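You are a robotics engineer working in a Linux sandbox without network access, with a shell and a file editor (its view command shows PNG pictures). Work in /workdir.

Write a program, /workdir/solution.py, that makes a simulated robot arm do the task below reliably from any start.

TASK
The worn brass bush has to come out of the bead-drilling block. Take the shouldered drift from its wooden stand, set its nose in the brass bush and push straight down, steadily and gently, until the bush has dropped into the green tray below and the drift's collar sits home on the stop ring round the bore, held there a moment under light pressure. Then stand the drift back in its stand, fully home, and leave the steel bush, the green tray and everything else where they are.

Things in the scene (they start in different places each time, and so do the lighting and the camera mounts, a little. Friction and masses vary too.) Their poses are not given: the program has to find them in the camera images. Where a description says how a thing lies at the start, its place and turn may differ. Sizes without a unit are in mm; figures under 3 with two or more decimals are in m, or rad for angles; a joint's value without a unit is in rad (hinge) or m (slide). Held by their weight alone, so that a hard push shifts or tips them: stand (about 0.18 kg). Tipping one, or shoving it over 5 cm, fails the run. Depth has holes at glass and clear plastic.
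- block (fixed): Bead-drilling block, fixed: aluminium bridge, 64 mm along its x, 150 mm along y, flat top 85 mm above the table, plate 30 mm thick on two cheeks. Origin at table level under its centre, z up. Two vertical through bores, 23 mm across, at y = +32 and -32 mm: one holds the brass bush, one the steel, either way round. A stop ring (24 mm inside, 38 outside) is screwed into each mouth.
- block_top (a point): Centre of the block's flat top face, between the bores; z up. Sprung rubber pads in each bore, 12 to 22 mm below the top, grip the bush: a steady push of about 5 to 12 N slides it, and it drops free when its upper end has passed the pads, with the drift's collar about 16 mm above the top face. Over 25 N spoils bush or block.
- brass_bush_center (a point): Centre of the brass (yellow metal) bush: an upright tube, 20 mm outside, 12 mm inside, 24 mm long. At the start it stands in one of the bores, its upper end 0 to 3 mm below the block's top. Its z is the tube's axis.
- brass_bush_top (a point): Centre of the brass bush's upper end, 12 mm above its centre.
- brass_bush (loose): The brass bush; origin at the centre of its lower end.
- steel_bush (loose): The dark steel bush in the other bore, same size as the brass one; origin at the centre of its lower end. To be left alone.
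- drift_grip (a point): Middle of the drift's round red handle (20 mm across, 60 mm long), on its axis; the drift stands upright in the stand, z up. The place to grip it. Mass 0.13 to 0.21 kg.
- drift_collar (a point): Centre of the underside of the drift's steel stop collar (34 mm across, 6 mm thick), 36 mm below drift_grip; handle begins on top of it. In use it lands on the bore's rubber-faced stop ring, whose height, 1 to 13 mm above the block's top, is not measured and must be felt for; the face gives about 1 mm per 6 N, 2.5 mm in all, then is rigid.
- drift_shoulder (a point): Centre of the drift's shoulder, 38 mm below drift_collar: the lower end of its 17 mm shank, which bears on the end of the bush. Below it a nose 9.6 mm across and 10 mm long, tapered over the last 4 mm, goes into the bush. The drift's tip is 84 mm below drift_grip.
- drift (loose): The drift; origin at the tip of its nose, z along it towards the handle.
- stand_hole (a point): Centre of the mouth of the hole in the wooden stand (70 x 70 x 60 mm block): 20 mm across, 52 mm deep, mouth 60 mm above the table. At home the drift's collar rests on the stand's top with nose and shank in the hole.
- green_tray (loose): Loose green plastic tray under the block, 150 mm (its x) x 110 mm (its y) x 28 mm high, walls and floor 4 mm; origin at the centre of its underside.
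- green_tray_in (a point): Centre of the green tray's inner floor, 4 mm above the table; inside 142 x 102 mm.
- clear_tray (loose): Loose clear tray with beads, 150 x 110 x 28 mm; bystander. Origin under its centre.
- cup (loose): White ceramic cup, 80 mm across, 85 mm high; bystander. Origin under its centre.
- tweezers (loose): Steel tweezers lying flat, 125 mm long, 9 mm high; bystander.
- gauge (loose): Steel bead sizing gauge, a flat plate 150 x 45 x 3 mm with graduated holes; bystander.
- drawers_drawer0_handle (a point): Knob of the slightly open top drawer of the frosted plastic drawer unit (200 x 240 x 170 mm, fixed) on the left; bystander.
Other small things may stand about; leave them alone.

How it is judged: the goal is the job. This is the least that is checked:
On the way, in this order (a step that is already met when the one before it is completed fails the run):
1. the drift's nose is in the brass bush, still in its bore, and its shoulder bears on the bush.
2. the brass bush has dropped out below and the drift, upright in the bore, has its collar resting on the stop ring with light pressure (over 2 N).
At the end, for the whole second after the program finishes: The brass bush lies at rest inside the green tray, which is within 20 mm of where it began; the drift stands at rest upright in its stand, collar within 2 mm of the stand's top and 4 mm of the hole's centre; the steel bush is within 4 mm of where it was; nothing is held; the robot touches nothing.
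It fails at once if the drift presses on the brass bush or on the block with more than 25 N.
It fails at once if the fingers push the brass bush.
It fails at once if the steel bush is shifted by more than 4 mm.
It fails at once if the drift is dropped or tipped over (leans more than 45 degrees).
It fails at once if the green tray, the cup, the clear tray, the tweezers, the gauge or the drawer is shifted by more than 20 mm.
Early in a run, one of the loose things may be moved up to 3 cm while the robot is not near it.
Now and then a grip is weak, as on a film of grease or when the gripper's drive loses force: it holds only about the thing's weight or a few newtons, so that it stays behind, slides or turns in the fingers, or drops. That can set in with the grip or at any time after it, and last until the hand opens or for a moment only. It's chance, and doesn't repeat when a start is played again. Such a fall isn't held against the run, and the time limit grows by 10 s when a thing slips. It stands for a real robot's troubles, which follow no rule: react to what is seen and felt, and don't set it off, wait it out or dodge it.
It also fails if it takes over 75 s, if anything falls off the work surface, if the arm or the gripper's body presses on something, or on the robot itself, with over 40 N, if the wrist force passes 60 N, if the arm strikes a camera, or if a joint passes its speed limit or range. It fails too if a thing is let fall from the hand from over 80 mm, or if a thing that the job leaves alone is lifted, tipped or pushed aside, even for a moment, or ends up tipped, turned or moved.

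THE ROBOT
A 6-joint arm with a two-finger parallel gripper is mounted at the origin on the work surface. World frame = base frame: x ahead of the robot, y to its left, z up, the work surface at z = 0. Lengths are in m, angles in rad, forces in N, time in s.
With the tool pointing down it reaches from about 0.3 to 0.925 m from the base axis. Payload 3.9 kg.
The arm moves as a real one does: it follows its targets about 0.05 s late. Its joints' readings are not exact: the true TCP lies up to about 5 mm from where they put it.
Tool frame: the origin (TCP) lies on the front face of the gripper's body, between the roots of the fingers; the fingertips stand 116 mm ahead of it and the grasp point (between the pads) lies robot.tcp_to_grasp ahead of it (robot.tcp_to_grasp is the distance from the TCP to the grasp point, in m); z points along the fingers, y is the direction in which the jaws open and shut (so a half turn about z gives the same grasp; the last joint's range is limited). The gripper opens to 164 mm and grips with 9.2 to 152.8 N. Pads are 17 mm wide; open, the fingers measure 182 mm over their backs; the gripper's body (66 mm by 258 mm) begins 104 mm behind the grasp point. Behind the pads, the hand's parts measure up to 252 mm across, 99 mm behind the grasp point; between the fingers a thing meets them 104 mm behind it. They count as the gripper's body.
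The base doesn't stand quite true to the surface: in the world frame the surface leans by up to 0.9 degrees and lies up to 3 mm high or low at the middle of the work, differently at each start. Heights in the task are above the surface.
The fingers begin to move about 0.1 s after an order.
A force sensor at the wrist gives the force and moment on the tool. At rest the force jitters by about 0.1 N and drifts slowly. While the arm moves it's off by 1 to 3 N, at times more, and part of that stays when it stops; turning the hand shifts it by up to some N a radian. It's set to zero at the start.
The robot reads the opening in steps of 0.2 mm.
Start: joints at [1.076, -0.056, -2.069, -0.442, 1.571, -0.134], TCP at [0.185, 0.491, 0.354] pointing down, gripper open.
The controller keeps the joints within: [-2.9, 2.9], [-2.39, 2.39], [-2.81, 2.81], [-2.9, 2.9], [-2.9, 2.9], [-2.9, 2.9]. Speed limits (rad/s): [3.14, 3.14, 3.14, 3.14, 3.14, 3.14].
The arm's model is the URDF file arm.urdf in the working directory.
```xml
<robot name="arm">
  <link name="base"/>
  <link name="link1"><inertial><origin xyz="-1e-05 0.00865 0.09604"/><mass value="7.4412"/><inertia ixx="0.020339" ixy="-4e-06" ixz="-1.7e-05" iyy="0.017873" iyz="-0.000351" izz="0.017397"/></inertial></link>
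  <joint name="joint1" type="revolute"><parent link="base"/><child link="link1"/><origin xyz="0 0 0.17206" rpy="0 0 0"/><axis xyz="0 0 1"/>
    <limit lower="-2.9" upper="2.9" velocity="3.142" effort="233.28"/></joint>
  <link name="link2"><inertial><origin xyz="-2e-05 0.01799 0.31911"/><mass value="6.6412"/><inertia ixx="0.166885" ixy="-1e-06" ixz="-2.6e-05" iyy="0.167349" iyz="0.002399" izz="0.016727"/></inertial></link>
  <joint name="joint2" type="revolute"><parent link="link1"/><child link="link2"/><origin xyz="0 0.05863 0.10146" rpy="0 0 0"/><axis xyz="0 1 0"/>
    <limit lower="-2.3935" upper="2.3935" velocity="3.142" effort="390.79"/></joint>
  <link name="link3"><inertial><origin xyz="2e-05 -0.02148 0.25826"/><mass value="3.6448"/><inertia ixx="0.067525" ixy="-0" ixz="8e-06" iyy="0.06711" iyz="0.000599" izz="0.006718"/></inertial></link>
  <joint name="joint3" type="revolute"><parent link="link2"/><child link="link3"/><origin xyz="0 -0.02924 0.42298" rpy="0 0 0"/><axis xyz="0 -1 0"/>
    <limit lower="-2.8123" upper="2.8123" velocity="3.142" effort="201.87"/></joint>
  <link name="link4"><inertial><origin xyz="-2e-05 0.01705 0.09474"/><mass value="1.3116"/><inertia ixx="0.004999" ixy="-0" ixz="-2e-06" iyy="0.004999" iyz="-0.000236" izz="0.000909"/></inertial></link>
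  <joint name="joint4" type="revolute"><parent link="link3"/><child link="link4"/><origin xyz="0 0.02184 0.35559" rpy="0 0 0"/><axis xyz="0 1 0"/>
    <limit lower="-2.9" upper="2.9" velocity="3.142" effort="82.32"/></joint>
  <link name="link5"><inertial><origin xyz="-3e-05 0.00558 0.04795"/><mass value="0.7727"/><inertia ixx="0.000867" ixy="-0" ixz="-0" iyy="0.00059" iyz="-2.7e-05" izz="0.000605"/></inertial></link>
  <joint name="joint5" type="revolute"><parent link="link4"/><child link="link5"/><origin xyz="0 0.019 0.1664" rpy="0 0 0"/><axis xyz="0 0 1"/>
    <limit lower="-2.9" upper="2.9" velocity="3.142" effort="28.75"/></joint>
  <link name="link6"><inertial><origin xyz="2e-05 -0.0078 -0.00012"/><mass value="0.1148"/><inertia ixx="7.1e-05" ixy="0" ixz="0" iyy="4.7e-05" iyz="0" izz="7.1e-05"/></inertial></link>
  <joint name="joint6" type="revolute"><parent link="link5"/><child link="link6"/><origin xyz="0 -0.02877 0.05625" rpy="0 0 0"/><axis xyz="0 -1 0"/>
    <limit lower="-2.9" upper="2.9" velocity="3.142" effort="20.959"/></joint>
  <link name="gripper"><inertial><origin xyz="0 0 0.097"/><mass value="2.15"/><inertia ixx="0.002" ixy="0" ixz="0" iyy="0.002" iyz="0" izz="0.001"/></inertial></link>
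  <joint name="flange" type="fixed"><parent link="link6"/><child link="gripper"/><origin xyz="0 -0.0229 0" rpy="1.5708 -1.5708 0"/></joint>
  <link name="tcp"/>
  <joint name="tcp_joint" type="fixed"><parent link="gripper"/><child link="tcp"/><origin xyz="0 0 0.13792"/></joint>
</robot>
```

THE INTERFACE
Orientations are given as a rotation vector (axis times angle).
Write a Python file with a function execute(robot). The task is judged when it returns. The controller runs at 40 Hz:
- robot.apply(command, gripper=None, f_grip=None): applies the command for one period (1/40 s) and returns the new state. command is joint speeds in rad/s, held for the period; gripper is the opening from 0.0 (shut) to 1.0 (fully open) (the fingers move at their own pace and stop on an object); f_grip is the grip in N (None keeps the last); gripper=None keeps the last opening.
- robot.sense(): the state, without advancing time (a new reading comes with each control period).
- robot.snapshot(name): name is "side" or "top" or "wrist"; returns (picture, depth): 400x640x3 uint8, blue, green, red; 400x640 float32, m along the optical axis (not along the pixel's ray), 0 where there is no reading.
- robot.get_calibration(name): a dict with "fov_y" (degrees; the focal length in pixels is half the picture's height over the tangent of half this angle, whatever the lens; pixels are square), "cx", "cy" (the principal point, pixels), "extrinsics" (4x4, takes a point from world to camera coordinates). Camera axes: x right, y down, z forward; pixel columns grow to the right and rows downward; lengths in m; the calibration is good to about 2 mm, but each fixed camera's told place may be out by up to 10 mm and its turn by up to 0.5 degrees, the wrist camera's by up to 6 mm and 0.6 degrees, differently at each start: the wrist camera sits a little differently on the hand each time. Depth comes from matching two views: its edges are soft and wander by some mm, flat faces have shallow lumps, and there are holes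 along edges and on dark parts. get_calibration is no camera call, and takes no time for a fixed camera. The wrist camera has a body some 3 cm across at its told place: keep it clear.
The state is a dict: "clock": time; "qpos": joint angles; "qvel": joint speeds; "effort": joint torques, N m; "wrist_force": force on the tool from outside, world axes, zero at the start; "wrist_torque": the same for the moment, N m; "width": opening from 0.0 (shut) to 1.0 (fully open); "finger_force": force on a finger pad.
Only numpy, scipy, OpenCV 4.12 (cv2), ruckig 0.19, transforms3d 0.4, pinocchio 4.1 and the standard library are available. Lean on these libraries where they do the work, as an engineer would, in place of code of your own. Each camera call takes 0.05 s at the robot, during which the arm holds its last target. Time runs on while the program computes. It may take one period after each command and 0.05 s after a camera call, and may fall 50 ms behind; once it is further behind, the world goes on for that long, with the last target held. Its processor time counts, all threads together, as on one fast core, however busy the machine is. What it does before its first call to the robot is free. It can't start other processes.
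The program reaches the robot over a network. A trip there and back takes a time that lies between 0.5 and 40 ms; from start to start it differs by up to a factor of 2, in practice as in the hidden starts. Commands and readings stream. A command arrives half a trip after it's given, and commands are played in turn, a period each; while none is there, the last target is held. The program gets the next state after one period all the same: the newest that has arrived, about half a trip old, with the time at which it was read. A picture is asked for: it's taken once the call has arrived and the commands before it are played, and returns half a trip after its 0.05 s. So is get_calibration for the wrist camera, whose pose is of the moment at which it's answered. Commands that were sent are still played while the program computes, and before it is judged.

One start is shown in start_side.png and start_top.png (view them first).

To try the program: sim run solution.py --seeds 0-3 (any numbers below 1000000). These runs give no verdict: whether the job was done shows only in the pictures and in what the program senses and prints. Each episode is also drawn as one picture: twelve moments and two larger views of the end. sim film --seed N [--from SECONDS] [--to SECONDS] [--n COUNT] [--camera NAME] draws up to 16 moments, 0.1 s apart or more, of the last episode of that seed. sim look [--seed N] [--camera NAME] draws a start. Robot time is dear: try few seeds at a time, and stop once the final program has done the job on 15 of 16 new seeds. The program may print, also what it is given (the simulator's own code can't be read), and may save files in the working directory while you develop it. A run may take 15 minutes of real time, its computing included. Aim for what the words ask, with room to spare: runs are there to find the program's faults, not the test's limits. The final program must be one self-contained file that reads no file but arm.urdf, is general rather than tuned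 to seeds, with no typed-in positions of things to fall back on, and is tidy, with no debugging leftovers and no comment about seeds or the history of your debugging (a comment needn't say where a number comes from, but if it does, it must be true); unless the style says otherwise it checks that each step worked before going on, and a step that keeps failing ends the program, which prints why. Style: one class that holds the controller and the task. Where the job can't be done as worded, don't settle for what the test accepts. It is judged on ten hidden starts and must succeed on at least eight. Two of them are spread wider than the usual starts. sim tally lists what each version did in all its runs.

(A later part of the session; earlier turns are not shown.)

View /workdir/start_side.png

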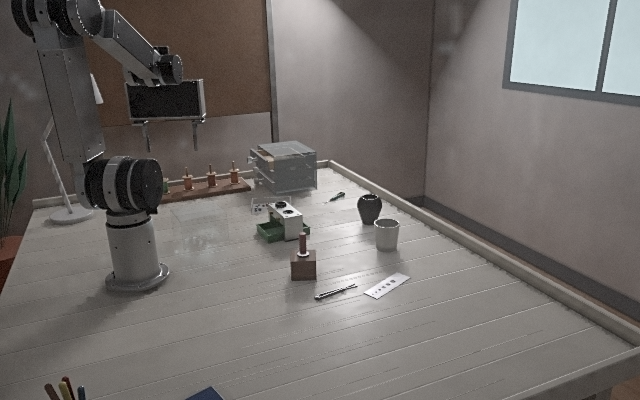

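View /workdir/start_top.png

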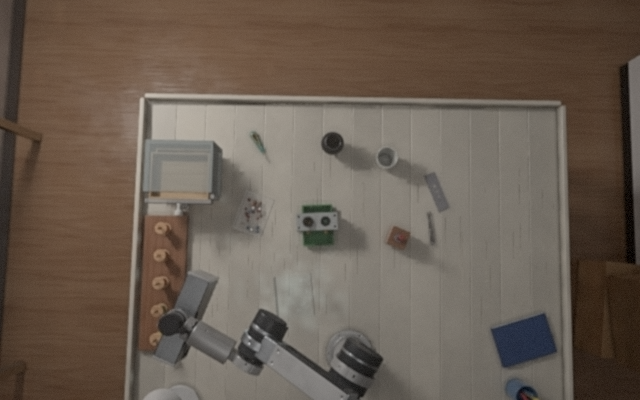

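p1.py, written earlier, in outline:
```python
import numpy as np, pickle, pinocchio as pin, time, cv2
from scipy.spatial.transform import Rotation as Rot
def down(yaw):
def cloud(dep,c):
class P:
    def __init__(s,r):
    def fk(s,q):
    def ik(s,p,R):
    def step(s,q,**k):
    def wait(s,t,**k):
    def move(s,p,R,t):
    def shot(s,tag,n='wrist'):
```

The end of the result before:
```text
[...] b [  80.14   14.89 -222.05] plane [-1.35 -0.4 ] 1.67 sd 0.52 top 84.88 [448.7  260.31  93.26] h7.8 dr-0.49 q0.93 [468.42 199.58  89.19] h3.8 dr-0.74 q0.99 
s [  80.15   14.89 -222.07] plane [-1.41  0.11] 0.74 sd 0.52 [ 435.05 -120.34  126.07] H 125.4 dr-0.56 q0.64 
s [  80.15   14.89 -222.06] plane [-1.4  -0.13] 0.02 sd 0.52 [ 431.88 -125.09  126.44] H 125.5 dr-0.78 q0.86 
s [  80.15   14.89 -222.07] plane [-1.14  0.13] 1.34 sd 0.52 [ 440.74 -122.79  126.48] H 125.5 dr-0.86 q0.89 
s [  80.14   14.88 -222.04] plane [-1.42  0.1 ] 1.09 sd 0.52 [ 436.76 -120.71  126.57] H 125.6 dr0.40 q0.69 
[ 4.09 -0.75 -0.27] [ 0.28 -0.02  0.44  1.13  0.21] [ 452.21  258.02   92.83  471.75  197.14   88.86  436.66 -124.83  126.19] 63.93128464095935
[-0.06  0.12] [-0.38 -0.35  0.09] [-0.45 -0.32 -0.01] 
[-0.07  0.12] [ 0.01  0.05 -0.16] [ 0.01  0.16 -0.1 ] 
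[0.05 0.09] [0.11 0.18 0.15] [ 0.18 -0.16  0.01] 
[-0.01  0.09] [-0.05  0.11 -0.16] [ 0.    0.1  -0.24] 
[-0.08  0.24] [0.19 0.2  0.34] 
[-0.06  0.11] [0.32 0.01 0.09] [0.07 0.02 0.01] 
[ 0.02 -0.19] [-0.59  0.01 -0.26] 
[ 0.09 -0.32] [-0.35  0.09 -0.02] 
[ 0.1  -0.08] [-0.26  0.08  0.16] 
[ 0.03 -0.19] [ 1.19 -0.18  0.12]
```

```bash
cd /workdir; cat > v4.py <<'E'
import pickle,glob,numpy as np,cv2,sys,pinocchio as pin,time
from p1 import cloud
from scipy.optimize import least_squares
np.set_printoptions(precision=2,suppress=True,linewidth=200)
PARTS=np.array([[.010,-.030,.030],[.017,-.036,-.030],[.0085,-.074,-.036],[.0048,-.084,-.074]])
def sdf(P,g,a):
    d=P-g;h=d@a;r=np.linalg.norm(d-h[:,None]*a,axis=1)
    dr=r[:,None]-PARTS[:,0];dh=np.maximum(PARTS[:,1]-h[:,None],h[:,None]-PARTS[:,2])
    return (np.hypot(np.maximum(dr,0),np.maximum(dh,0))+np.minimum(np.maximum(dr,dh),0)).min(1)
pan=[]
for f in sorted(glob.glob('d/p1*')):
    shots,log=pickle.load(open(f,'rb'))
    for s in shots[11:]:
        if s['tag']=='side':continue
        W=cloud(s['dep'],s['c']);Ti=np.linalg.inv(s['T']);P=W[s['dep']>0]@Ti[:3,:3].T+Ti[:3,3]
        P=P[(abs(P[:,1])<.012)&(abs(P[:,0])<.03)&(abs(P[:,2])<.05)]
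        y0=np.median(P[(P[:,2]<-.02)&(P[:,0]>0),1]);P=P[abs(P[:,1]-y0)<.005]
        t=time.time();x=least_squares(lambda x:sdf(P,np.array([x[0],y0,x[1]]),np.array([np.sin(x[2]),0,-np.cos(x[2])]))*1e3,np.zeros(3),loss='cauchy',f_scale=.5,x_scale=[1e-3,1e-3,.02]).x
        print(s['tag'],len(P),'y0 %.1f'%(y0*1e3),x[:2]*1e3,'%.2f tipx %.2f'%(np.degrees(x[2]),(x[0]-.084*x[2])*1e3),time.time()-t)
        im=np.full((500,300,3),255,np.uint8)
        for p in P: cv2.circle(im,(int(p[0]*5000+120),int(p[2]*5000+200)),1,(0,0,0),-1)
        pan.append(im)
cv2.imwrite('m.png',np.vstack([np.hstack(pan[:5]),np.hstack(pan[5:])]))
E
python3 v4.py
```

View /workdir/m.png

```text
pre 1420 y0 0.4 [-2.57  0.11] -0.13 tipx -2.39 0.017926454544067383
grip 1361 y0 -1.0 [-2.57  0.07] -0.21 tipx -2.27 0.020043134689331055
up 1026 y0 -0.9 [-3.1  -0.14] 1.17 tipx -4.82 0.017273902893066406
up 1039 y0 -0.8 [-2.84  0.01] -0.57 tipx -2.00 0.014847278594970703
overb 1039 y0 -0.7 [-2.64 -0.03] 0.30 tipx -3.09 0.012814521789550781
pre 1378 y0 0.9 [-2.13  0.03] 1.18 tipx -3.86 0.02932882308959961
grip 1396 y0 -0.8 [-2.65 -0.01] 0.29 tipx -3.07 0.03574347496032715
up 1048 y0 -0.8 [-2.34 -0.15] 0.92 tipx -3.68 0.017450571060180664
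up 1047 y0 -0.8 [-2.62 -0.15] 0.94 tipx -4.01 0.01640009880065918
overb 1054 y0 -0.7 [-2.82 -0.16] 1.79 tipx -5.44 0.01599860191345215
```

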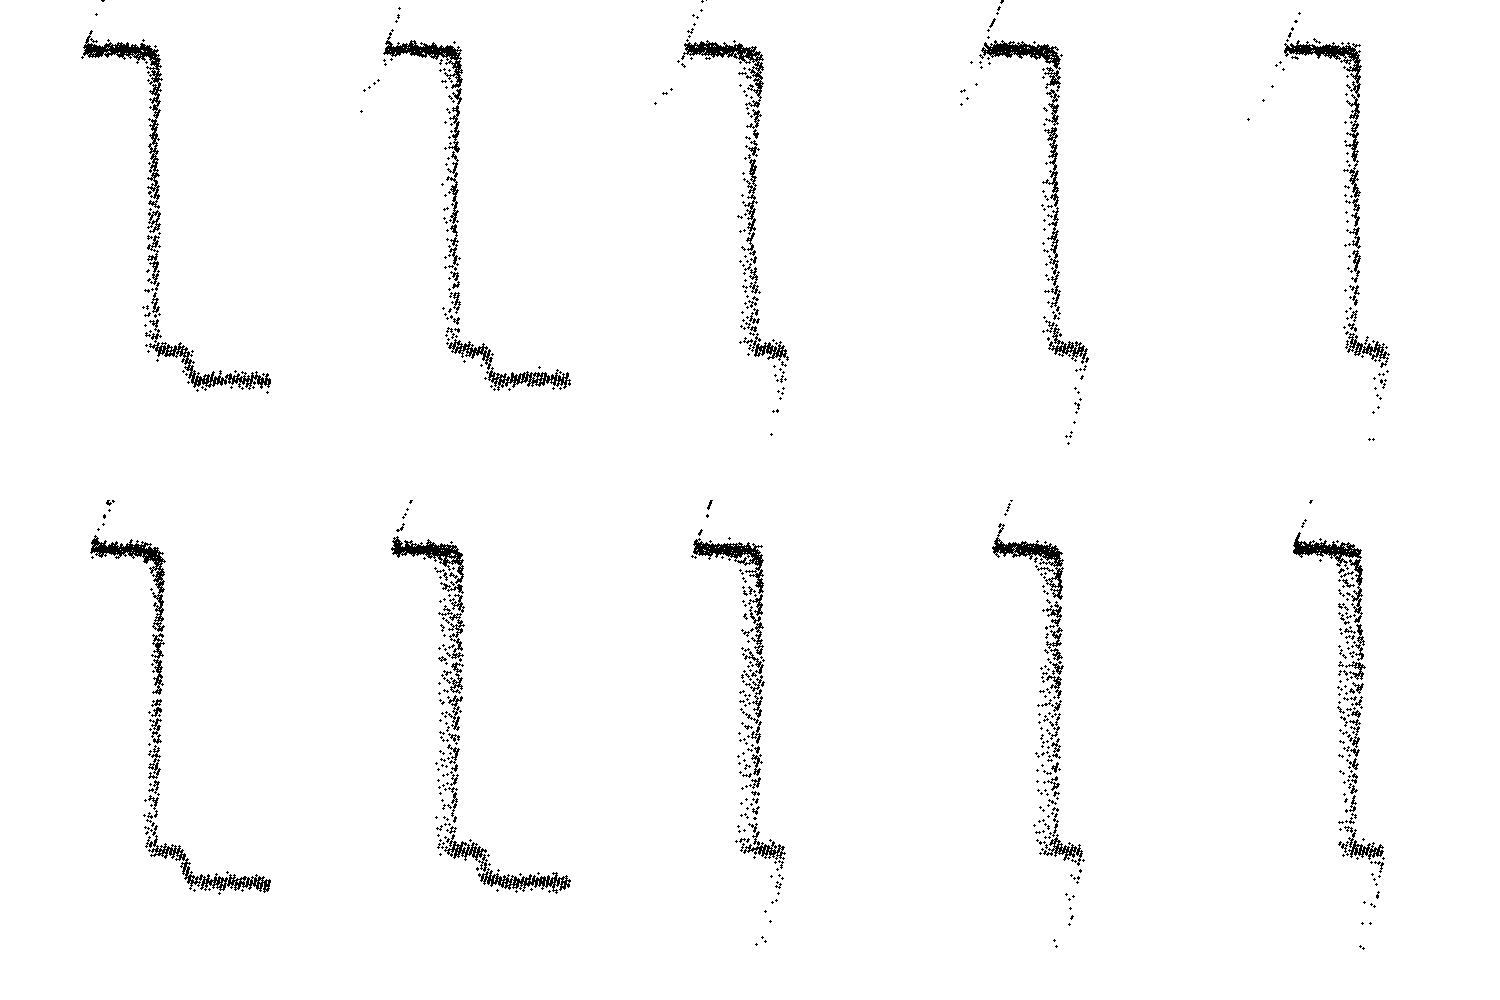

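```bash
cd /workdir; cat > solution.py <<'E'
"""Push the brass bush out of the bead-drilling block and put the drift back in its stand.

Poses are 4x4 matrices. The "hand" frame has the tool's axes and its origin at the grasp point.
The drift's frame has its origin in the middle of the handle and z towards the tip, so that a
square grip is the identity. Once the block is surveyed, the work frame is level with the table.
"""
from collections import deque
from types import SimpleNamespace

import cv2
import numpy as np
import pinocchio as pin
from ruckig import InputParameter, Ruckig, Trajectory
from scipy import ndimage
from scipy.optimize import least_squares

DT = 1 / 40
UP = np.array([0.0, 0.0, 1.0])
STROKE = 0.164
JOINT_SPEED = 2.4

# Sizes from the task description.
BLOCK_TOP, BORE_SPACING, RING_RADIUS = 0.085, 0.064, 0.019
STAND_TOP, HOLE_RADIUS = 0.060, 0.010
HANDLE_RADIUS, HANDLE_END = 0.010, 0.030
COLLAR, SHOULDER, TIP = 0.036, 0.074, 0.084      # below the middle of the handle
DRIFT_CYLINDERS = np.array([[HANDLE_RADIUS, -HANDLE_END, HANDLE_END],     # radius, from z, to z
                            [0.017, HANDLE_END, COLLAR],
                            [0.0085, COLLAR, SHOULDER],
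                            [0.0048, SHOULDER, TIP]])

LOOK_HEIGHT = 0.155      # of the grasp point, for close views
JAW_GAP = 0.046
GRIP_FORCE = 60.0
TOUCH_FORCE = 4.0
PUSH_LIMIT = 18.0
SEAT_FORCE = 7.0
MAX_SETBACKS = 5


class BushRemover:
    """Arm controller, perception and task sequence."""

    def __init__(self, robot):
        self.model = pin.buildModelFromUrdf("arm.urdf")
        self.data = self.model.createData()
        self.tcp = self.model.getFrameId("tcp")
        self.robot = robot
        self.state = robot.sense()
        self.q = np.array(self.state["qpos"])          # joint target
        self.forces = deque([np.zeros(3)], maxlen=3)
        self.force_zero = np.zeros(3)
        self.base = np.eye(4)                          # robot base in the work frame
        self.tcp_to_hand = self.pose([0, 0, robot.tcp_to_grasp])
        self.lens = robot.get_calibration("wrist")
        self.mount = np.linalg.inv(self.lens["extrinsics"] @ self.hand())   # camera in the hand

        self.yaw = 0.0             # of the hand while it works
        self.carry_height = 0.0    # of the drift's tip between stand and block
        self.block_top = None
        self.bore = None           # centre of the brass bush's stop ring, as seen
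        self.hole = None           # mouth of the stand's hole
        self.drift_place = None    # where the drift was last known to be
        self.held = None           # drift in the hand frame, None while nothing is held
        self.fit_bias = np.zeros(3)
        self.bush_out = False

    # ------------------------------------------------------------------ geometry

    @staticmethod
    def pose(position, rotation=np.eye(3)):
        pose = np.eye(4)
        pose[:3, :3], pose[:3, 3] = rotation, position
        return pose

    @staticmethod
    def transform(pose, points):
        return points @ pose[:3, :3].T + pose[:3, 3]

    @staticmethod
    def turn_onto(a, b):
        """The smallest rotation that takes direction a to direction b."""
        return pin.Quaternion.FromTwoVectors(np.array(a, float), np.array(b, float)).matrix()

    @staticmethod
    def pointing_down(yaw):
        c, s = np.cos(yaw), np.sin(yaw)
        return np.array([[c, s, 0], [s, -c, 0], [0, 0, -1.0]])

    def hand(self, q=None):
        """Pose of the hand at the given joint angles, by default the measured ones."""
        q = np.array(self.state["qpos"]) if q is None else q
        pin.framesForwardKinematics(self.model, self.data, q)
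        return self.base @ self.data.oMf[self.tcp].homogeneous @ self.tcp_to_hand

    def solve(self, hand, q):
        """Joint angles near q that give the hand this pose, or None."""
        goal = np.linalg.inv(self.base) @ hand @ np.linalg.inv(self.tcp_to_hand)
        for _ in range(20):
            jacobian = pin.computeFrameJacobian(self.model, self.data, q, self.tcp, pin.LOCAL_WORLD_ALIGNED)
            now = pin.updateFramePlacement(self.model, self.data, self.tcp)
            error = np.r_[goal[:3, 3] - now.translation, pin.log3(goal[:3, :3] @ now.rotation.T)]
            if np.abs(error).max() < 1e-6:
                return q if np.all(np.abs(q) < self.model.upperPositionLimit - 0.03) else None
            q = q + np.linalg.lstsq(jacobian, error, rcond=1e-4)[0]
        return None

    # ------------------------------------------------------------------ controller

    def say(self, text):
        print(f"[{self.state['clock']:5.1f} s] {text}")

    def step(self, q, **gripper):
        speed = (q - self.q) / DT
        speed /= max(1.0, np.abs(speed).max() / JOINT_SPEED)
        self.state = self.robot.apply(speed, **gripper)
        self.q = self.q + speed * DT
        self.forces.append(self.base[:3, :3] @ self.state["wrist_force"])

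    def step_to(self, hand):
        q = self.solve(hand, self.q)
        if q is None:
            raise RuntimeError(f"the arm cannot reach {np.round(hand[:3, 3], 3)}")
        self.step(q)
        while np.abs(q - self.q).max() > 1e-9:
            self.step(q)

    def wait(self, seconds, **gripper):
        for _ in range(round(seconds / DT)):
            self.step(self.q, **gripper)

    def force(self):
        return np.mean(self.forces, axis=0) - self.force_zero

    def zero_force(self):
        readings = []
        for _ in range(6):
            self.wait(DT)
            readings.append(self.forces[-1])
        self.force_zero = np.mean(readings, axis=0)

    def jaw_gap(self):
        return self.state["width"] * STROKE

    def jaws_on_handle(self):
        return abs(self.jaw_gap() - 2 * HANDLE_RADIUS) < 0.004

    def move(self, goal, speed=0.45, accel=1.2, guard=15.0):
        """Move the hand in a straight line. False if it bumped or lost the drift on the way."""
        start = self.hand(self.q)
        shift = goal[:3, 3] - start[:3, 3]
        turn = pin.log3(goal[:3, :3] @ start[:3, :3].T)
        length = max(np.linalg.norm(shift), 0.25 * np.linalg.norm(turn), 1e-6)
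        limits, profile = InputParameter(1), Trajectory(1)
        limits.current_position, limits.target_position = [0.0], [length]
        limits.max_velocity, limits.max_acceleration, limits.max_jerk = [speed], [accel], [6 * accel]
        Ruckig(1).calculate(limits, profile)
        force_before = self.force()
        for t in np.arange(DT, profile.duration + DT, DT):
            share = profile.at_time(min(t, profile.duration))[0][0] / length
            self.step_to(self.pose(start[:3, 3] + share * shift, pin.exp3(share * turn) @ start[:3, :3]))
            if np.linalg.norm(self.force() - force_before) > guard:
                self.say("bumped into something")
                for _ in range(8):
                    self.step(self.q + (self.retreat_from(shift) - self.q) / 4)
                return False
            if self.held is not None and not self.jaws_on_handle():
                return False
        return True

    def retreat_from(self, direction):
        hand = self.hand()
        hand[:3, 3] -= 0.001 * direction / max(np.linalg.norm(direction), 1e-9)
        q = self.solve(hand, self.q)
        return self.q if q is None else q

    def travel(self, goal, **limits):
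        """A move of the empty hand, which has to arrive."""
        if not self.move(goal, **limits):
            raise RuntimeError("the hand's way is blocked")

    def creep(self, speed):
        """One period of going down, giving way to sideways forces."""
        side = self.force()[:2]
        size = np.linalg.norm(side)
        give = np.clip(0.0008 * (size - 1.0), 0.0, 0.003) * side / max(size, 1e-9)
        hand = self.hand(self.q)
        hand[:3, 3] += np.r_[give, -speed] * DT
        self.step_to(hand)

    def drift(self):
        return self.hand() @ self.held

    def feel_down(self, height, speed, limit):
        """Lower the drift's handle to this height. False if the force reached the limit first."""
        while self.drift()[2, 3] > height:
            if self.force()[2] > limit or not self.jaws_on_handle():
                return False
            self.creep(speed * min(1.0, 0.2 + 2 * (1 - self.force()[2] / limit)))
        return True

    # ------------------------------------------------------------------ images

    @staticmethod
    def focal_length(lens):
        return 200 / np.tan(np.radians(lens["fov_y"]) / 2)

    def make_view(self, picture, depth, lens, camera):
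        rows, cols = np.indices(depth.shape, np.float32)
        scale = depth / np.float32(self.focal_length(lens))
        local = np.dstack([(cols - lens["cx"]) * scale, (rows - lens["cy"]) * scale, depth])
        points = cv2.transform(local.astype(np.float32), camera[:3])
        points[depth <= 0] = np.nan
        table = np.abs(points[::8, ::8, 2]) < 0.025
        if table.sum() < 50:
            raise RuntimeError("the camera does not see the table")
        white = np.median(picture[::8, ::8][table], axis=0)
        return SimpleNamespace(colour=picture / white.astype(np.float32), points=points, lens=lens, camera=camera)

    def look(self, settle=0.3):
        """Wrist view, with colours relative to the table's and a 3D point for each pixel."""
        self.wait(settle)
        picture, depth = self.robot.snapshot("wrist")
        self.state = self.robot.sense()
        return self.make_view(picture, depth, self.lens, self.hand() @ self.mount)

    def sample(self, view, image, points):
        """Values of an image of this view where the 3D points appear in it."""
        local = self.transform(np.linalg.inv(view.camera), points)
        scale = self.focal_length(view.lens) / local[..., 2]
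        pixels = [local[..., 1] * scale + view.lens["cy"], local[..., 0] * scale + view.lens["cx"]]
        return ndimage.map_coordinates(image, pixels, order=1, mode="nearest")

    @staticmethod
    def brightness(view):
        return np.log(view.colour.mean(axis=2) + 0.06)

    @staticmethod
    def redness(view):
        """High on the red handle, about zero on wood and grey."""
        blue, green, red = cv2.split(view.colour)
        return (red - green - np.maximum(green - blue, 0)) / (blue + green + red + 0.2)

    @staticmethod
    def around(view, centre, inner, outer):
        """Mask of the pixels whose points lie between two distances of a vertical axis."""
        distance = np.hypot(view.points[..., 0] - centre[0], view.points[..., 1] - centre[1])
        return (distance >= inner) & (distance < outer)

    @staticmethod
    def fit_plane(points):
        """Slopes and offset (z = a x + b y + c) of the level surface that most points lie on."""
        terms = np.c_[points[:, :2], np.ones(len(points))]
        error = points[:, 2] - np.median(points[:, 2])
        for tolerance in (0.02, 0.01, 0.005, 0.0025):
            near = np.abs(error) < max(tolerance, 1.5 * np.median(np.abs(error)))
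            plane = np.linalg.lstsq(terms[near], points[near, 2], rcond=None)[0]
            error = points[:, 2] - terms @ plane
        return plane

    def fit_circle(self, view, image, centre, radius, wall=0.0):
        """Centre of a level circle at whose edge the image rises outwards, or None.

        `wall` is the height of a side wall that forms the outline where it faces the camera.
        """
        angles = np.linspace(0, 2 * np.pi, 72, endpoint=False)
        rays = np.c_[np.cos(angles), np.sin(angles), np.zeros(72)]
        terms = np.c_[rays[:, :2], np.ones(72)]
        centre = np.array(centre, float)
        for reach in (0.005, 0.003, 0.002):
            offsets = np.arange(-reach, reach, 0.0001)
            points = centre + rays[:, None] * (radius + offsets)[:, None]
            points[rays @ (view.camera[:3, 3] - centre) > radius, :, 2] -= wall
            slope = ndimage.gaussian_filter1d(self.sample(view, image, points), 4, order=1, mode="nearest")
            edge = 1000 * offsets[slope.argmax(axis=1)]
            fit = least_squares(lambda x: terms @ x - edge, np.zeros(3), lambda x: terms, loss="cauchy", f_scale=0.3)
            centre[:2] += fit.x[:2] / 1000
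        return centre if np.mean(np.abs(fit.fun) < 0.6) > 0.55 and abs(fit.x[2]) < 1.5 else None

    @staticmethod
    def drift_distance(points, middle, axis):
        """Signed distance of the points from the surface of a drift."""
        along = (points - middle) @ axis
        radial = np.linalg.norm(points - middle - along[:, None] * axis, axis=1)
        radius, low, high = DRIFT_CYLINDERS.T
        out = radial[:, None] - radius
        beyond = np.maximum(low - along[:, None], along[:, None] - high)
        outside = np.hypot(np.maximum(out, 0), np.maximum(beyond, 0))
        return (outside + np.minimum(np.maximum(out, beyond), 0)).min(axis=1)

    # ------------------------------------------------------------------ finding things

    def survey_table(self):
        """Rough places of block and stand from the top camera, by matching their outlines."""
        lens = self.robot.get_calibration("top")
        view = self.make_view(*self.robot.snapshot("top"), lens, np.linalg.inv(lens["extrinsics"]))
        points = view.points.reshape(-1, 3)[::7]
        plane = self.fit_plane(points[(np.hypot(points[:, 0], points[:, 1]) < 0.7) & (np.abs(points[:, 2]) < 0.04)])
        height = np.nan_to_num(view.points[..., 2] - view.points[..., :2] @ plane[:2] - plane[2])
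        height = cv2.medianBlur(height.astype(np.float32), 3)
        blue, green, red = cv2.split(view.colour)
        cell = 0.004
        x, y = np.mgrid[0.15:0.95:cell, -0.7:0.7:cell]
        table = plane[0] * x + plane[1] * y + plane[2]
        reachable = (np.hypot(x, y) > 0.28) & (np.hypot(x, y) < 0.93)

        def layer(image, level):
            return self.sample(view, image.astype(np.float32), np.dstack([x, y, table + level]))

        def box_mean(image, length, width, angle=0.0):
            u, v = np.mgrid[-25:26, -25:26] * cell
            c, s = np.cos(angle), np.sin(angle)
            box = (np.abs(c * u + s * v) < length / 2) & (np.abs(c * v - s * u) < width / 2)
            return cv2.filter2D(image, -1, (box / box.sum()).astype(np.float32))

        def outline(level, length, width, angles):
            top = layer(np.abs(height - level) < 0.02, level)
            return np.max([2 * box_mean(top, length, width, a) - 2 * box_mean(top, length + 0.04, width + 0.04, a)
                           for a in angles], axis=0)

        def best(score, level):
            i = np.unravel_index(np.argmax(np.where(reachable, score, -1)), score.shape)
            return np.array([x[i], y[i], table[i] + level])

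        tray = box_mean(layer(green > 1.2 * np.maximum(red, blue), 0.02), 0.16, 0.16)
        block = best(outline(BLOCK_TOP, 0.15, 0.064, np.arange(12) * np.pi / 12) + np.minimum(3 * tray, 0.5), BLOCK_TOP)
        wood = box_mean(layer(red > 1.15 * green, STAND_TOP), 0.06, 0.06)
        handle = box_mean(layer(self.redness(view) > 0.1, STAND_TOP + COLLAR), 0.03, 0.03)
        stand = best(outline(STAND_TOP, 0.07, 0.07, np.arange(4) * np.pi / 8) + 0.5 * wood + handle, STAND_TOP)

        way = block + np.linspace(0, 1, 20)[:, None] * (stand - block)
        obstacles = [height[self.around(view, p, 0, 0.04) & ~self.around(view, stand, 0, 0.05)].max(initial=0) for p in way[::2]]
        self.carry_height = float(np.clip(max(obstacles), BLOCK_TOP + 0.013, 0.16)) + 0.02
        self.say(f"block near {np.round(block[:2], 3)}, stand near {np.round(stand[:2], 3)}")
        return block, stand

    def view_pose(self, point, yaw, height=LOOK_HEIGHT, ahead=None):
        """Hand pose that has the point right under the camera, or `ahead` of the fingers."""
        rotation = self.pointing_down(yaw)
        offset = [self.mount[0, 3] if ahead is None else ahead, self.mount[1, 3], 0]
        return self.pose(np.r_[point[:2], height] - rotation @ offset, rotation)

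    def find_rings(self, view, near):
        """The block's top plane and the centres of its two stop rings' faces, or None."""
        on_top = self.around(view, near, 0, 0.09) & (np.abs(view.points[..., 2] - near[2]) < 0.02)
        if on_top.sum() < 2000:
            return None
        level = np.median(view.points[on_top, 2])
        x, y = np.mgrid[-0.09:0.09:0.001, -0.09:0.09:0.001] + near[:2, None, None]
        grid = np.dstack([x, y, np.full_like(x, level + 0.004)])
        brightness = self.brightness(view)
        distance = np.hypot(*np.mgrid[-28:29, -28:29])
        face, rim = (distance > 13) & (distance < 18), (distance > 22) & (distance < 28)
        contrast = cv2.filter2D(self.sample(view, brightness, grid), -1, rim / rim.sum() - face / face.sum())
        contrast *= cv2.filter2D(self.sample(view, on_top.astype(np.float32), grid), -1, rim / rim.sum()) > 0.7
        first = grid.reshape(-1, 3)[contrast.argmax()]
        contrast *= np.abs(np.linalg.norm(grid - first, axis=2) - BORE_SPACING) < 0.004
        if contrast.max() < 0.2:
            return None
        rings = []
        for centre in (first, grid.reshape(-1, 3)[contrast.argmax()]):
            for _ in range(2):
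                centre[2] = np.median(view.points[self.around(view, centre, 0.014, 0.017), 2])
                top = np.median(view.points[self.around(view, centre, 0.023, 0.029), 2])
                centre = self.fit_circle(view, brightness, centre, RING_RADIUS, wall=centre[2] - top)
                if centre is None:
                    return None
            blue, green, red = view.colour[self.around(view, centre, 0.0065, 0.0105)].mean(axis=0)
            rings.append(SimpleNamespace(centre=centre, rise=centre[2] - top, yellow=(red - blue) / (red + blue + 0.1)))
        if abs(np.linalg.norm((rings[0].centre - rings[1].centre)[:2]) - BORE_SPACING) > 0.002:
            return None
        return sorted(rings, key=lambda ring: -ring.yellow)

    def survey_block(self, near):
        """View the block with the hand turned three ways; calibrate the camera and level the frame."""
        bearing = np.arctan2(near[1], near[0])
        sightings = []
        for turn in (1.3, 0.0, -1.3, -0.65, 0.65, 1.3):
            self.travel(self.view_pose(near, bearing + turn, LOOK_HEIGHT + near[2] - BLOCK_TOP, ahead=0.06))
            view = self.look(settle=0.4)
            rings = self.find_rings(view, near)
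            if rings is None or rings[0].yellow - rings[1].yellow < 0.05:
                self.say("no clear view of the two bushes")
                continue
            near = np.mean([ring.centre - ring.rise * UP for ring in rings], axis=0)
            points = view.points[::4, 120:520:4].reshape(-1, 3)
            plane = self.fit_plane(points[np.abs(points[:, 2] - near[2] + BLOCK_TOP) < 0.015])
            to_camera = np.linalg.inv(view.camera)
            sightings.append(SimpleNamespace(
                camera=view.camera, rings=rings, normal=to_camera[:3, :3] @ np.r_[-plane[:2], 1],
                centres=self.transform(to_camera, np.array([ring.centre for ring in rings]))))
            if len(sightings) == 3:
                break
        else:
            raise RuntimeError("cannot make out the block's bores and the brass bush")

        def misfit(x):
            correction = self.pose(x[:3], pin.exp3(x[3:6]))
            errors = [x[:3] / 0.004, x[3:6] / 0.007]
            for seen in sightings:
                camera = seen.camera @ correction
                errors.append(((camera[:3, :3] @ seen.normal)[:2] - x[6:8]) / 0.002)
                errors.append((self.transform(camera, seen.centres).ravel() - x[8:]) / 0.0003)
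            return np.concatenate(errors)

        fit = least_squares(misfit, np.r_[np.zeros(8), near, near], method="lm")
        if np.abs(fit.fun).max() > 5:
            raise RuntimeError("the views of the block do not agree")
        self.mount = self.mount @ self.pose(fit.x[:3], pin.exp3(fit.x[3:6]))
        rise = np.mean([seen.rings[0].rise for seen in sightings])
        level = self.turn_onto(np.r_[fit.x[6:8], 1], UP)
        self.bore = np.r_[fit.x[8:10], BLOCK_TOP + rise]
        self.base = self.pose(self.bore - level @ fit.x[8:11], level)
        self.q = np.array(self.state["qpos"])
        self.say(f"brass bush at {np.round(self.bore[:2], 4)}")

    def spot_drift(self, view):
        """Middle of the handle and direction to the tip of a drift in this view, or None."""
        redness = self.redness(view)
        red = (redness > 0.1) & (view.points[..., 2] < view.camera[2, 3] - 0.15)
        count, labels, stats, _ = cv2.connectedComponentsWithStats(
            cv2.morphologyEx(red.astype(np.uint8), cv2.MORPH_CLOSE, np.ones((3, 3), np.uint8)))
        if count < 2 or stats[1:, cv2.CC_STAT_AREA].max() < 80:
            return None
        handle = view.points[(labels == 1 + stats[1:, cv2.CC_STAT_AREA].argmax()) & red]
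        face = handle[handle[:, 2] > np.percentile(handle[:, 2], 80) - 0.002]
        end = self.fit_circle(view, -redness, np.median(face, axis=0), HANDLE_RADIUS)
        if end is None:
            return np.median(face, axis=0) - HANDLE_END * UP, -UP, False
        return end - HANDLE_END * UP, -UP, True

    def find_drift(self):
        """Pose of the drift, measured from right above."""
        for _ in range(4):
            self.travel(self.view_pose(self.drift_place, self.yaw, max(LOOK_HEIGHT, self.drift_place[2] + 0.06)))
            view = self.look()
            found = self.spot_drift(view)
            if found is None:
                raise RuntimeError("cannot find the drift")
            self.drift_place, axis, sharp = found
            if sharp and np.linalg.norm((self.drift_place - view.camera[:3, 3])[:2]) < 0.006:
                return self.pose(self.drift_place, self.pointing_down(self.yaw))
        raise RuntimeError("cannot measure where the drift stands")

    def find_hole(self, view):
        """Mouth of the stand's hole, or None."""
        wood = self.around(view, self.hole, 0.014, 0.028) & (np.abs(view.points[..., 2] - self.hole[2]) < 0.006)
        if wood.sum() < 100:
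            return None
        guess = np.r_[self.hole[:2], np.median(view.points[wood, 2])]
        return self.fit_circle(view, self.brightness(view), guess, HOLE_RADIUS)

    def fit_held(self, views, guess):
        """Offsets along the hand's x and z, and pitch, of the drift between the jaws, or None."""
        points = np.concatenate([self.transform(self.mount @ np.linalg.inv(view.camera), view.points[:300, 250:380].reshape(-1, 3))
                                 for view in views])
        points = points[(np.abs(points[:, 1]) < 0.005) & (np.abs(points[:, 0]) < 0.06) & (np.abs(points[:, 2] - 0.01) < 0.07)]
        handle = points[np.abs(points[:, 0] - guess[0]) < 0.006]
        if len(handle) < 50:
            return None
        points = points[::len(views) + 1]

        def distance(x):
            return 1000 * self.drift_distance(points, np.array([x[0], 0, x[1]]), np.array([np.sin(x[2]), 0, np.cos(x[2])]))

        start = [guess[0], np.percentile(handle[:, 2], 25) + HANDLE_END, guess[2]]
        fit = least_squares(distance, start, loss="cauchy", f_scale=0.7, x_scale=[0.001, 0.001, 0.02], xtol=1e-3, ftol=1e-4)
        return fit.x if np.sum(np.abs(fit.fun) < 1.5) > 120 else None

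    def held_numbers(self):
        return np.array([self.held[0, 3], self.held[2, 3], np.arctan2(self.held[0, 2], self.held[2, 2])])

    def grip_kept(self, view):
        """Whether the drift still sits in the fingers as it did. If not, `held` is brought up to date."""
        self.drift_place = self.drift()[:3, 3]
        expected = self.held_numbers() + self.fit_bias
        views = [view]
        for frames in (1, 4):
            views += [self.look(settle=0) for _ in range(frames - len(views))]
            fit = self.fit_held(views, expected) if self.jaws_on_handle() else None
            if fit is not None and np.all(np.abs(fit - expected) < [0.0015, 0.001, np.radians(2.5)]):
                return True
        if fit is None:
            self.say("the drift has left the fingers")
            self.release()
            return False
        change = fit - expected
        self.say(f"the drift slid {1000 * change[1]:.1f} mm and turned {np.degrees(change[2]):.1f} degrees in the fingers")
        x, z, pitch = fit - self.fit_bias
        self.held = self.pose([x, 0, z], pin.exp3(np.array([0, pitch, 0])))
        return False

    # ------------------------------------------------------------------ handling the drift

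    def set_jaws(self, gap):
        self.wait(0.15, gripper=gap / STROKE)
        for _ in range(60):
            before = self.jaw_gap()
            self.wait(0.1)
            if abs(self.jaw_gap() - before) < 0.0005:
                break

    def move_drift(self, position, **limits):
        """Bring the drift, upright, to have its handle's middle here."""
        return self.move(self.pose(position, self.pointing_down(self.yaw)) @ np.linalg.inv(self.held), **limits)

    def pick(self):
        """Find the drift and grip its handle."""
        drift = self.find_drift()
        self.travel(self.pose(drift[:3, 3] + 0.055 * UP, drift[:3, :3]))
        self.travel(drift, speed=0.12, accel=0.5, guard=6.0)
        self.wait(0.2, f_grip=GRIP_FORCE)
        self.set_jaws(0.0)
        if not self.jaws_on_handle():
            self.say("the jaws did not close on the handle")
            self.release()
            return False
        self.held = np.linalg.inv(self.hand()) @ drift
        self.held[1, 3] = 0.0
        fit = self.fit_held([self.look(settle=0) for _ in range(3)], self.held_numbers())
        if fit is None:
            self.say("the drift is not seen between the jaws")
            self.release()
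            return False
        self.fit_bias = fit - self.held_numbers()
        return True

    def release(self):
        """Open the jaws and draw the hand back, clear of the handle."""
        self.drift_place = self.hand()[:3, 3] if self.held is None else self.drift()[:3, 3]
        self.held = None
        self.set_jaws(JAW_GAP)
        hand = self.hand(self.q)
        self.travel(self.pose(hand[:3, 3] - 0.06 * hand[:3, 2], hand[:3, :3]), speed=0.15, accel=0.6)

    def lift(self):
        """Draw the drift straight out of its hole; if it slips, put it back down and let go."""
        start = self.drift()[:3, 3]
        self.move_drift(np.r_[start[:2], self.carry_height + TIP], speed=0.12, accel=0.5)
        view = self.look(settle=0.2)
        if self.grip_kept(view):
            return view
        if self.held is not None:
            self.move_drift(np.r_[start[:2], self.drift()[2, 3]])
            self.zero_force()
            self.feel_down(start[2] - 0.001, 0.012, TOUCH_FORCE)
            self.release()
        return None

    def carry(self, target):
        """Carry the drift to above the target. Returns a view from there, or None if it was lost."""
        for _ in range(3):
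            if self.drift()[2, 3] < self.carry_height + TIP - 0.003:
                self.move_drift(np.r_[self.drift()[:2, 3], self.carry_height + TIP])
            arrived = self.move_drift(np.r_[target[:2], self.carry_height + TIP], accel=0.8, guard=8.0)
            view = self.look(settle=0.25)
            if self.grip_kept(view) and arrived:
                return view
            if self.held is None:
                return None
        raise RuntimeError("cannot carry the drift without it shifting")

    def inside(self, mouth):
        """Whether the held drift's tip is in the hole with this mouth."""
        tip = self.transform(self.drift(), TIP * UP)
        return np.linalg.norm((tip - mouth)[:2]) < 0.008 and tip[2] < mouth[2]

    def enter_bush(self):
        """Set the nose in the brass bush, the shoulder just above the bush's end."""
        self.move_drift(np.r_[self.bore[:2], BLOCK_TOP + TIP + 0.004], speed=0.08, accel=0.4, guard=6.0)
        self.wait(0.15)
        self.zero_force()
        if self.feel_down(BLOCK_TOP + SHOULDER + 0.001, 0.006, TOUCH_FORCE):
            return True
        self.say("the nose did not go into the bush")
        return False

    def push_bush(self):
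        """Push the bush out and hold the collar on the stop ring."""
        checked = False
        pushing = False
        while self.jaws_on_handle():
            collar, load = self.drift()[2, 3] - COLLAR, self.force()[2]
            pushing |= load > TOUCH_FORCE
            if collar < self.bore[2] + 0.001 or (pushing and load < 1.5 and collar < BLOCK_TOP + 0.02):
                break
            if load > PUSH_LIMIT:
                self.say("the bush does not give")
                return False
            if not checked and collar < BLOCK_TOP + 0.032 and load < TOUCH_FORCE:
                checked = True
                if not self.grip_kept(self.look(settle=0)):
                    return False
            self.creep(0.005 * min(1.0, 0.3 + 2 * (1 - load / PUSH_LIMIT)))

        held_for = 0.0
        deadline = self.state["clock"] + 10.0
        while held_for < 1.0:
            if self.drift()[2, 3] - COLLAR < self.bore[2] - 0.004 or self.state["clock"] > deadline or not self.jaws_on_handle():
                self.say("the stop ring was not felt")
                self.grip_kept(self.look(settle=0))
                return False
            shortfall = SEAT_FORCE - self.force()[2]
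            held_for = held_for + DT if abs(shortfall) < 2.5 else 0.0
            self.creep(np.clip(0.0006 * shortfall, -0.004, 0.004))
        collar = self.drift()[2, 3] - COLLAR
        if not self.grip_kept(self.look(settle=0)) or collar > self.bore[2] + 0.0015:
            return False
        self.say(f"bush out, collar held on the stop ring {1000 * (collar - BLOCK_TOP):.1f} mm above the block "
                 f"with {self.force()[2]:.1f} N")
        return True

    def remove_bush(self):
        if self.inside(self.bore):
            self.zero_force()
        else:
            if self.lift() is None or self.carry(self.bore) is None:
                return False
            if not self.enter_bush():
                self.lift()
                return False
        self.bush_out = self.push_bush()
        if not self.bush_out and self.held is not None:
            self.release()
        return self.bush_out

    def stow(self):
        """Stand the drift in its stand, let go and check that it is home."""
        if not self.inside(self.hole):
            view = self.lift() and self.carry(self.hole)
            if view is None:
                return False
            hole = self.find_hole(view)
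            if hole is not None:
                self.hole = hole
            self.move_drift(self.hole + (TIP + 0.012) * UP, speed=0.12, accel=0.5, guard=6.0)
            self.move_drift(self.hole + (SHOULDER + 0.004) * UP, speed=0.03, accel=0.2, guard=4.0)
        self.wait(0.15)
        self.zero_force()
        seat = self.hole[2] + COLLAR
        if (self.feel_down(self.hole[2] + SHOULDER - 0.003, 0.005, TOUCH_FORCE)
                and self.feel_down(seat + 0.003, 0.018, TOUCH_FORCE)):
            self.feel_down(seat - 0.003, 0.003, TOUCH_FORCE)
        self.grip_kept(self.look(settle=0))
        if self.held is not None and self.drift()[2, 3] > seat + 0.002:
            self.say("the drift did not go home in the stand")
            return False
        if self.held is not None:
            self.release()
        return True

    def drift_is_home(self):
        drift = self.find_drift()
        error = drift[:3, 3] - self.hole - COLLAR * UP
        self.say(f"drift stands {np.round(1000 * error, 1)} mm from the middle of its seat")
        return np.linalg.norm(error[:2]) < 0.004 and abs(error[2]) < 0.002

    # ------------------------------------------------------------------ the task

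    def run(self):
        self.wait(DT, gripper=JAW_GAP / STROKE)
        block, stand = self.survey_table()
        self.yaw = np.arctan2(block[1] + stand[1], block[0] + stand[0])
        self.survey_block(block)
        self.drift_place = self.transform(self.base, stand) + COLLAR * UP
        setbacks = 0
        while setbacks <= MAX_SETBACKS:
            if self.held is None:
                worked = self.pick()
                if self.hole is None:
                    self.hole = self.drift_place - COLLAR * UP
            elif not self.bush_out:
                worked = self.remove_bush()
            else:
                worked = self.stow() and self.drift_is_home()
                if worked:
                    self.say("done")
                    return
            setbacks += not worked
        raise RuntimeError("too many steps had to be repeated")


def execute(robot):
    remover = BushRemover(robot)
    try:
        remover.run()
    except RuntimeError as reason:
        remover.wait(0.2)
        remover.say(f"stopped: {reason}")
E
cat > hook.py <<'E'

import pickle,time,os
class Dev(BushRemover):
    def __init__(s,r):
        s.log=[];s.shots=[];super().__init__(r)
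        snap=r.snapshot
    def step(s,q,**g):
        super().step(q,**g); st=s.state
        s.log.append((st['clock'],*s.hand()[:3,3],*s.hand(s.q)[:3,3],*(s.forces[-1]-s.force_zero),st['width']*164,st['finger_force'],*st['wrist_torque']))
    def make_view(s,p,d,l,c):
        s.shots.append((s.state['clock'],p,d,l,c,s.mount.copy())); return super().make_view(p,d,l,c)
    def fit_held(s,v,g):
        f=super().fit_held(v,g); s.say('  fit %s exp %s'%(None if f is None else np.round(f*[1e3,1e3,57.3],2),np.round(g*[1e3,1e3,57.3],2))); return f
    def find_hole(s,v):
        h=super().find_hole(v); s.say('  hole %s'%(None if h is None else np.round((h-s.hole)*1e3,2))); return h
    def find_rings(s,v,n):
        r=super().find_rings(v,n); s.say('  rings %s'%(r and [(round(float(x.yellow),2),round(float(x.rise)*1e3,1)) for x in r])); return r
    def push_bush(s):
        i=len(s.log); r=super().push_bush(); L=np.array(s.log[i:])
        if len(L): s.say('  push Fmax %.1f side max %.1f give %s'%(L[:,9].max(),np.hypot(L[:,7],L[:,8]).max(),np.round((L[-1,4:6]-s.bore[:2])*1e3,2)))
        return r
#INJECT
def execute(robot):
    s=Dev(robot)
    try: s.run()
    except RuntimeError as e: s.say(f'stopped: {e}')
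    finally:
        fin=[]
        try:
            if s.held is None and s.bore is not None and FINAL:
                h=s.hand(s.q);h[2,3]=.2;s.move(h); s.move(s.view_pose(s.bore,s.yaw,.16)); s.wait(.2); fin.append(robot.snapshot('wrist')[0])
        except Exception as e: print(e)
        n='d/run_%d.pkl'%int(time.time()*100); pickle.dump(dict(log=np.array(s.log),shots=s.shots,fin=fin,bore=s.bore,hole=s.hole),open(n,'wb')); print(n)
FINAL=True
E
cat solution.py hook.py > dev.py; sim run dev.py --seeds 0-2
```

```text
seed 0: ran (12.52 s, 1.03 s of it while the program computed)
  peaks (forces smoothed over 0.04 s; joint_speed as a share of its limit): {'wrist_N': 2.92, 'joint_speed': 0.65}
  printed:
    [  0.0 s] block near [0.462 0.16 ], stand near [ 0.446 -0.108]
    [  2.7 s]   rings None
    [  2.7 s] no clear view of the two bushes
    [  4.6 s]   rings None
    [  4.6 s] no clear view of the two bushes
    [  6.5 s]   rings None
    [  6.5 s] no clear view of the two bushes
    [  7.9 s]   rings [(0.17, -205.9), (-0.06, -202.2)]
    [  9.8 s]   rings None
    [  9.8 s] no clear view of the two bushes
    [ 11.2 s]   rings None
    [ 11.2 s] no clear view of the two bushes
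    [ 11.2 s] stopped: cannot make out the block's bores and the brass bush
    d/run_179922289594.pkl
seed 1: ran (12.0 s, 0.55 s of it while the program computed)
  peaks (forces smoothed over 0.04 s; joint_speed as a share of its limit): {'wrist_N': 2.93, 'joint_speed': 0.65}
  printed:
    [  0.0 s] block near [0.45  0.248], stand near [ 0.434 -0.104]
    [  2.5 s]   rings [(0.03, -217.6), (-0.05, 8.0)]
    [  4.4 s]   rings None
    [  4.4 s] no clear view of the two bushes
    [  6.1 s]   rings None
    [  6.1 s] no clear view of the two bushes
    [  7.5 s]   rings None
    [  7.5 s] no clear view of the two bushes
    [  9.3 s]   rings None
    [  9.3 s] no clear view of the two bushes
    [ 10.7 s]   rings None
    [ 10.7 s] no clear view of the two bushes
    [ 10.7 s] stopped: cannot make out the block's bores and the brass bush
    d/run_179922289801.pkl
seed 2: ran (12.57 s, 1.01 s of it while the program computed)
  peaks (forces smoothed over 0.04 s; joint_speed as a share of its limit): {'wrist_N': 2.89, 'joint_speed': 0.64}
  printed:
    [  0.0 s] block near [0.518 0.176], stand near [ 0.558 -0.084]
    [  2.8 s]   rings None
    [  2.8 s] no clear view of the two bushes
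    [  4.6 s]   rings None
    [  4.6 s] no clear view of the two bushes
    [  6.4 s]   rings None
    [  6.4 s] no clear view of the two bushes
    [  7.9 s]   rings None
    [  7.9 s] no clear view of the two bushes
    [  9.8 s]   rings None
    [  9.8 s] no clear view of the two bushes
    [ 11.2 s]   rings None
    [ 11.2 s] no clear view of the two bushes
    [ 11.2 s] stopped: cannot make out the block's bores and the brass bush
    d/run_179922289652.pkl
seed 0 drawn, picture: /workdir/pics/film_6_0.png
seed 1 drawn, picture: /workdir/pics/film_6_1.png
seed 2 drawn, picture: /workdir/pics/film_6_2.png
3 run
```

```bash
cd /workdir; python3 - <<'E'
s=open('solution.py').read()
s=s.replace('''    def around(view, centre, inner, outer):
        """Mask of the pixels whose points lie between two distances of a vertical axis."""
        distance = np.hypot(view.points[..., 0] - centre[0], view.points[..., 1] - centre[1])
        return (distance >= inner) & (distance < outer)''','''    def around(view, centre, inner, outer, depth=0.02):
        """Mask of the pixels whose points lie in a level ring about the centre."""
        x, y, z = (view.points[..., i] - float(centre[i]) for i in range(3))
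        square = x * x + y * y
        return (square >= inner ** 2) & (square < outer ** 2) & (np.abs(z) < depth)''')
s=s.replace("self.around(view, near, 0, 0.09) & (np.abs(view.points[..., 2] - near[2]) < 0.02)","self.around(view, near, 0, 0.09)")
s=s.replace("self.around(view, self.hole, 0.014, 0.028) & (np.abs(view.points[..., 2] - self.hole[2]) < 0.006)","self.around(view, self.hole, 0.014, 0.028, depth=0.006)")
s=s.replace("obstacles = [height[self.around(view, p, 0, 0.04) & ~self.around(view, stand, 0, 0.05)].max(initial=0) for p in way[::2]]",
"passed = np.any([self.around(view, point, 0, 0.04, depth=0.12) for point in way], axis=0)\n        tallest = height[passed & ~self.around(view, stand, 0, 0.05, depth=0.12)].max(initial=0)").replace("np.linspace(0, 1, 20)","np.linspace(0, 1, 12)").replace("max(obstacles)","tallest")
s=s.replace("view.colour[self.around(view, centre, 0.0065, 0.0105)]","view.colour[self.around(view, centre, 0.0065, 0.0105, depth=0.03)]")
open('solution.py','w').write(s)
E
cat > o1.py <<'E'
import pickle,glob,numpy as np,time
from solution import *
b=BushRemover.__new__(BushRemover)
for f,near in zip(('d/run_179922289594.pkl','d/run_179922289801.pkl','d/run_179922289652.pkl'),([.462,.16,.088],[.45,.248,.085],[.518,.176,.085])):
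    for t,p,d,l,c,m in pickle.load(open(f,'rb'))['shots'][1:]:
        t0=time.time();v=b.make_view(p,d,l,c);t1=time.time();r=b.find_rings(v,np.array(near));print(r and [(np.round(x.centre*1e3,1),round(float(x.yellow),2),round(float(x.rise)*1e3,1)) for x in r],'%.2f %.2f'%(t1-t0,time.time()-t1))
E
python3 o1.py
```

```text
[(array([449. , 122.5,  93.6]), 0.18, 4.8), (array([469.9, 182.5,  96.5]), -0.05, 8.0)] 0.02 0.12
[(array([445.7, 123.6,  93.2]), 0.17, 4.9), (array([466.6, 183.5,  96.6]), -0.05, 8.0)] 0.02 0.10
[(array([446.5, 127.1,  93.6]), 0.17, 4.8), (array([467.3, 187.1,  97.3]), -0.06, 8.0)] 0.01 0.11
[(array([445.5, 125.4,  93.3]), 0.18, 4.8), (array([466.4, 185.3,  97. ]), -0.05, 8.1)] 0.01 0.11
[(array([443.3, 121.9,  93.3]), 0.13, 4.1), (array([464.2, 182.1,  96.1]), -0.05, 7.0)] 0.01 0.11
[(array([445.2, 120.9,  93.7]), 0.12, 4.4), (array([466.1, 181.1,  96.7]), -0.04, 7.4)] 0.01 0.10
[(array([468.1, 194.2,  88.9]), 0.11, 4.1), (array([448.1, 254.9,  92.6]), -0.05, 8.0)] 0.01 0.10
[(array([466.2, 199.3,  88.3]), 0.08, 3.7), (array([446.1, 260. ,  92.3]), -0.04, 7.5)] 0.01 0.10
[(array([472.7, 201.5,  88.9]), 0.08, 3.8), (array([452.4, 262. ,  92.9]), -0.04, 7.7)] 0.01 0.10
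[(array([469. , 201.3,  88.5]), 0.08, 3.6), (array([448.9, 261.9,  92.7]), -0.04, 7.7)] 0.01 0.10
[(array([465.3, 196.2,  88.3]), 0.08, 3.8), (array([445.3, 256.9,  92.2]), -0.04, 7.6)] 0.01 0.11
[(array([466.8, 193.2,  88.5]), 0.09, 3.6), (array([446.7, 253.8,  92.4]), -0.04, 7.7)] 0.01 0.11
[(array([499.7, 139.8,  90.1]), 0.19, 6.9), (array([517.7, 200.4,  94.3]), -0.07, 10.8)] 0.01 0.10
[(array([494.8, 140.2,  89.9]), 0.18, 6.7), (array([512.8, 200.8,  94.1]), -0.07, 10.7)] 0.01 0.11
[(array([494.3, 145.1,  90.7]), 0.19, 6.7), (array([512.4, 205.8,  94.8]), -0.06, 10.8)] 0.01 0.11
[(array([493.7, 142.4,  90.3]), 0.18, 6.7), (array([511.7, 203.2,  94.3]), -0.07, 10.7)] 0.01 0.11
[(array([497.2, 139.1,  89.9]), 0.19, 6.8), (array([515.1, 199.9,  94. ]), -0.07, 10.7)] 0.01 0.10
[(array([499.7, 139.8,  90. ]), 0.19, 6.8), (array([517.7, 200.4,  94.4]), -0.07, 10.9)] 0.01 0.10
```

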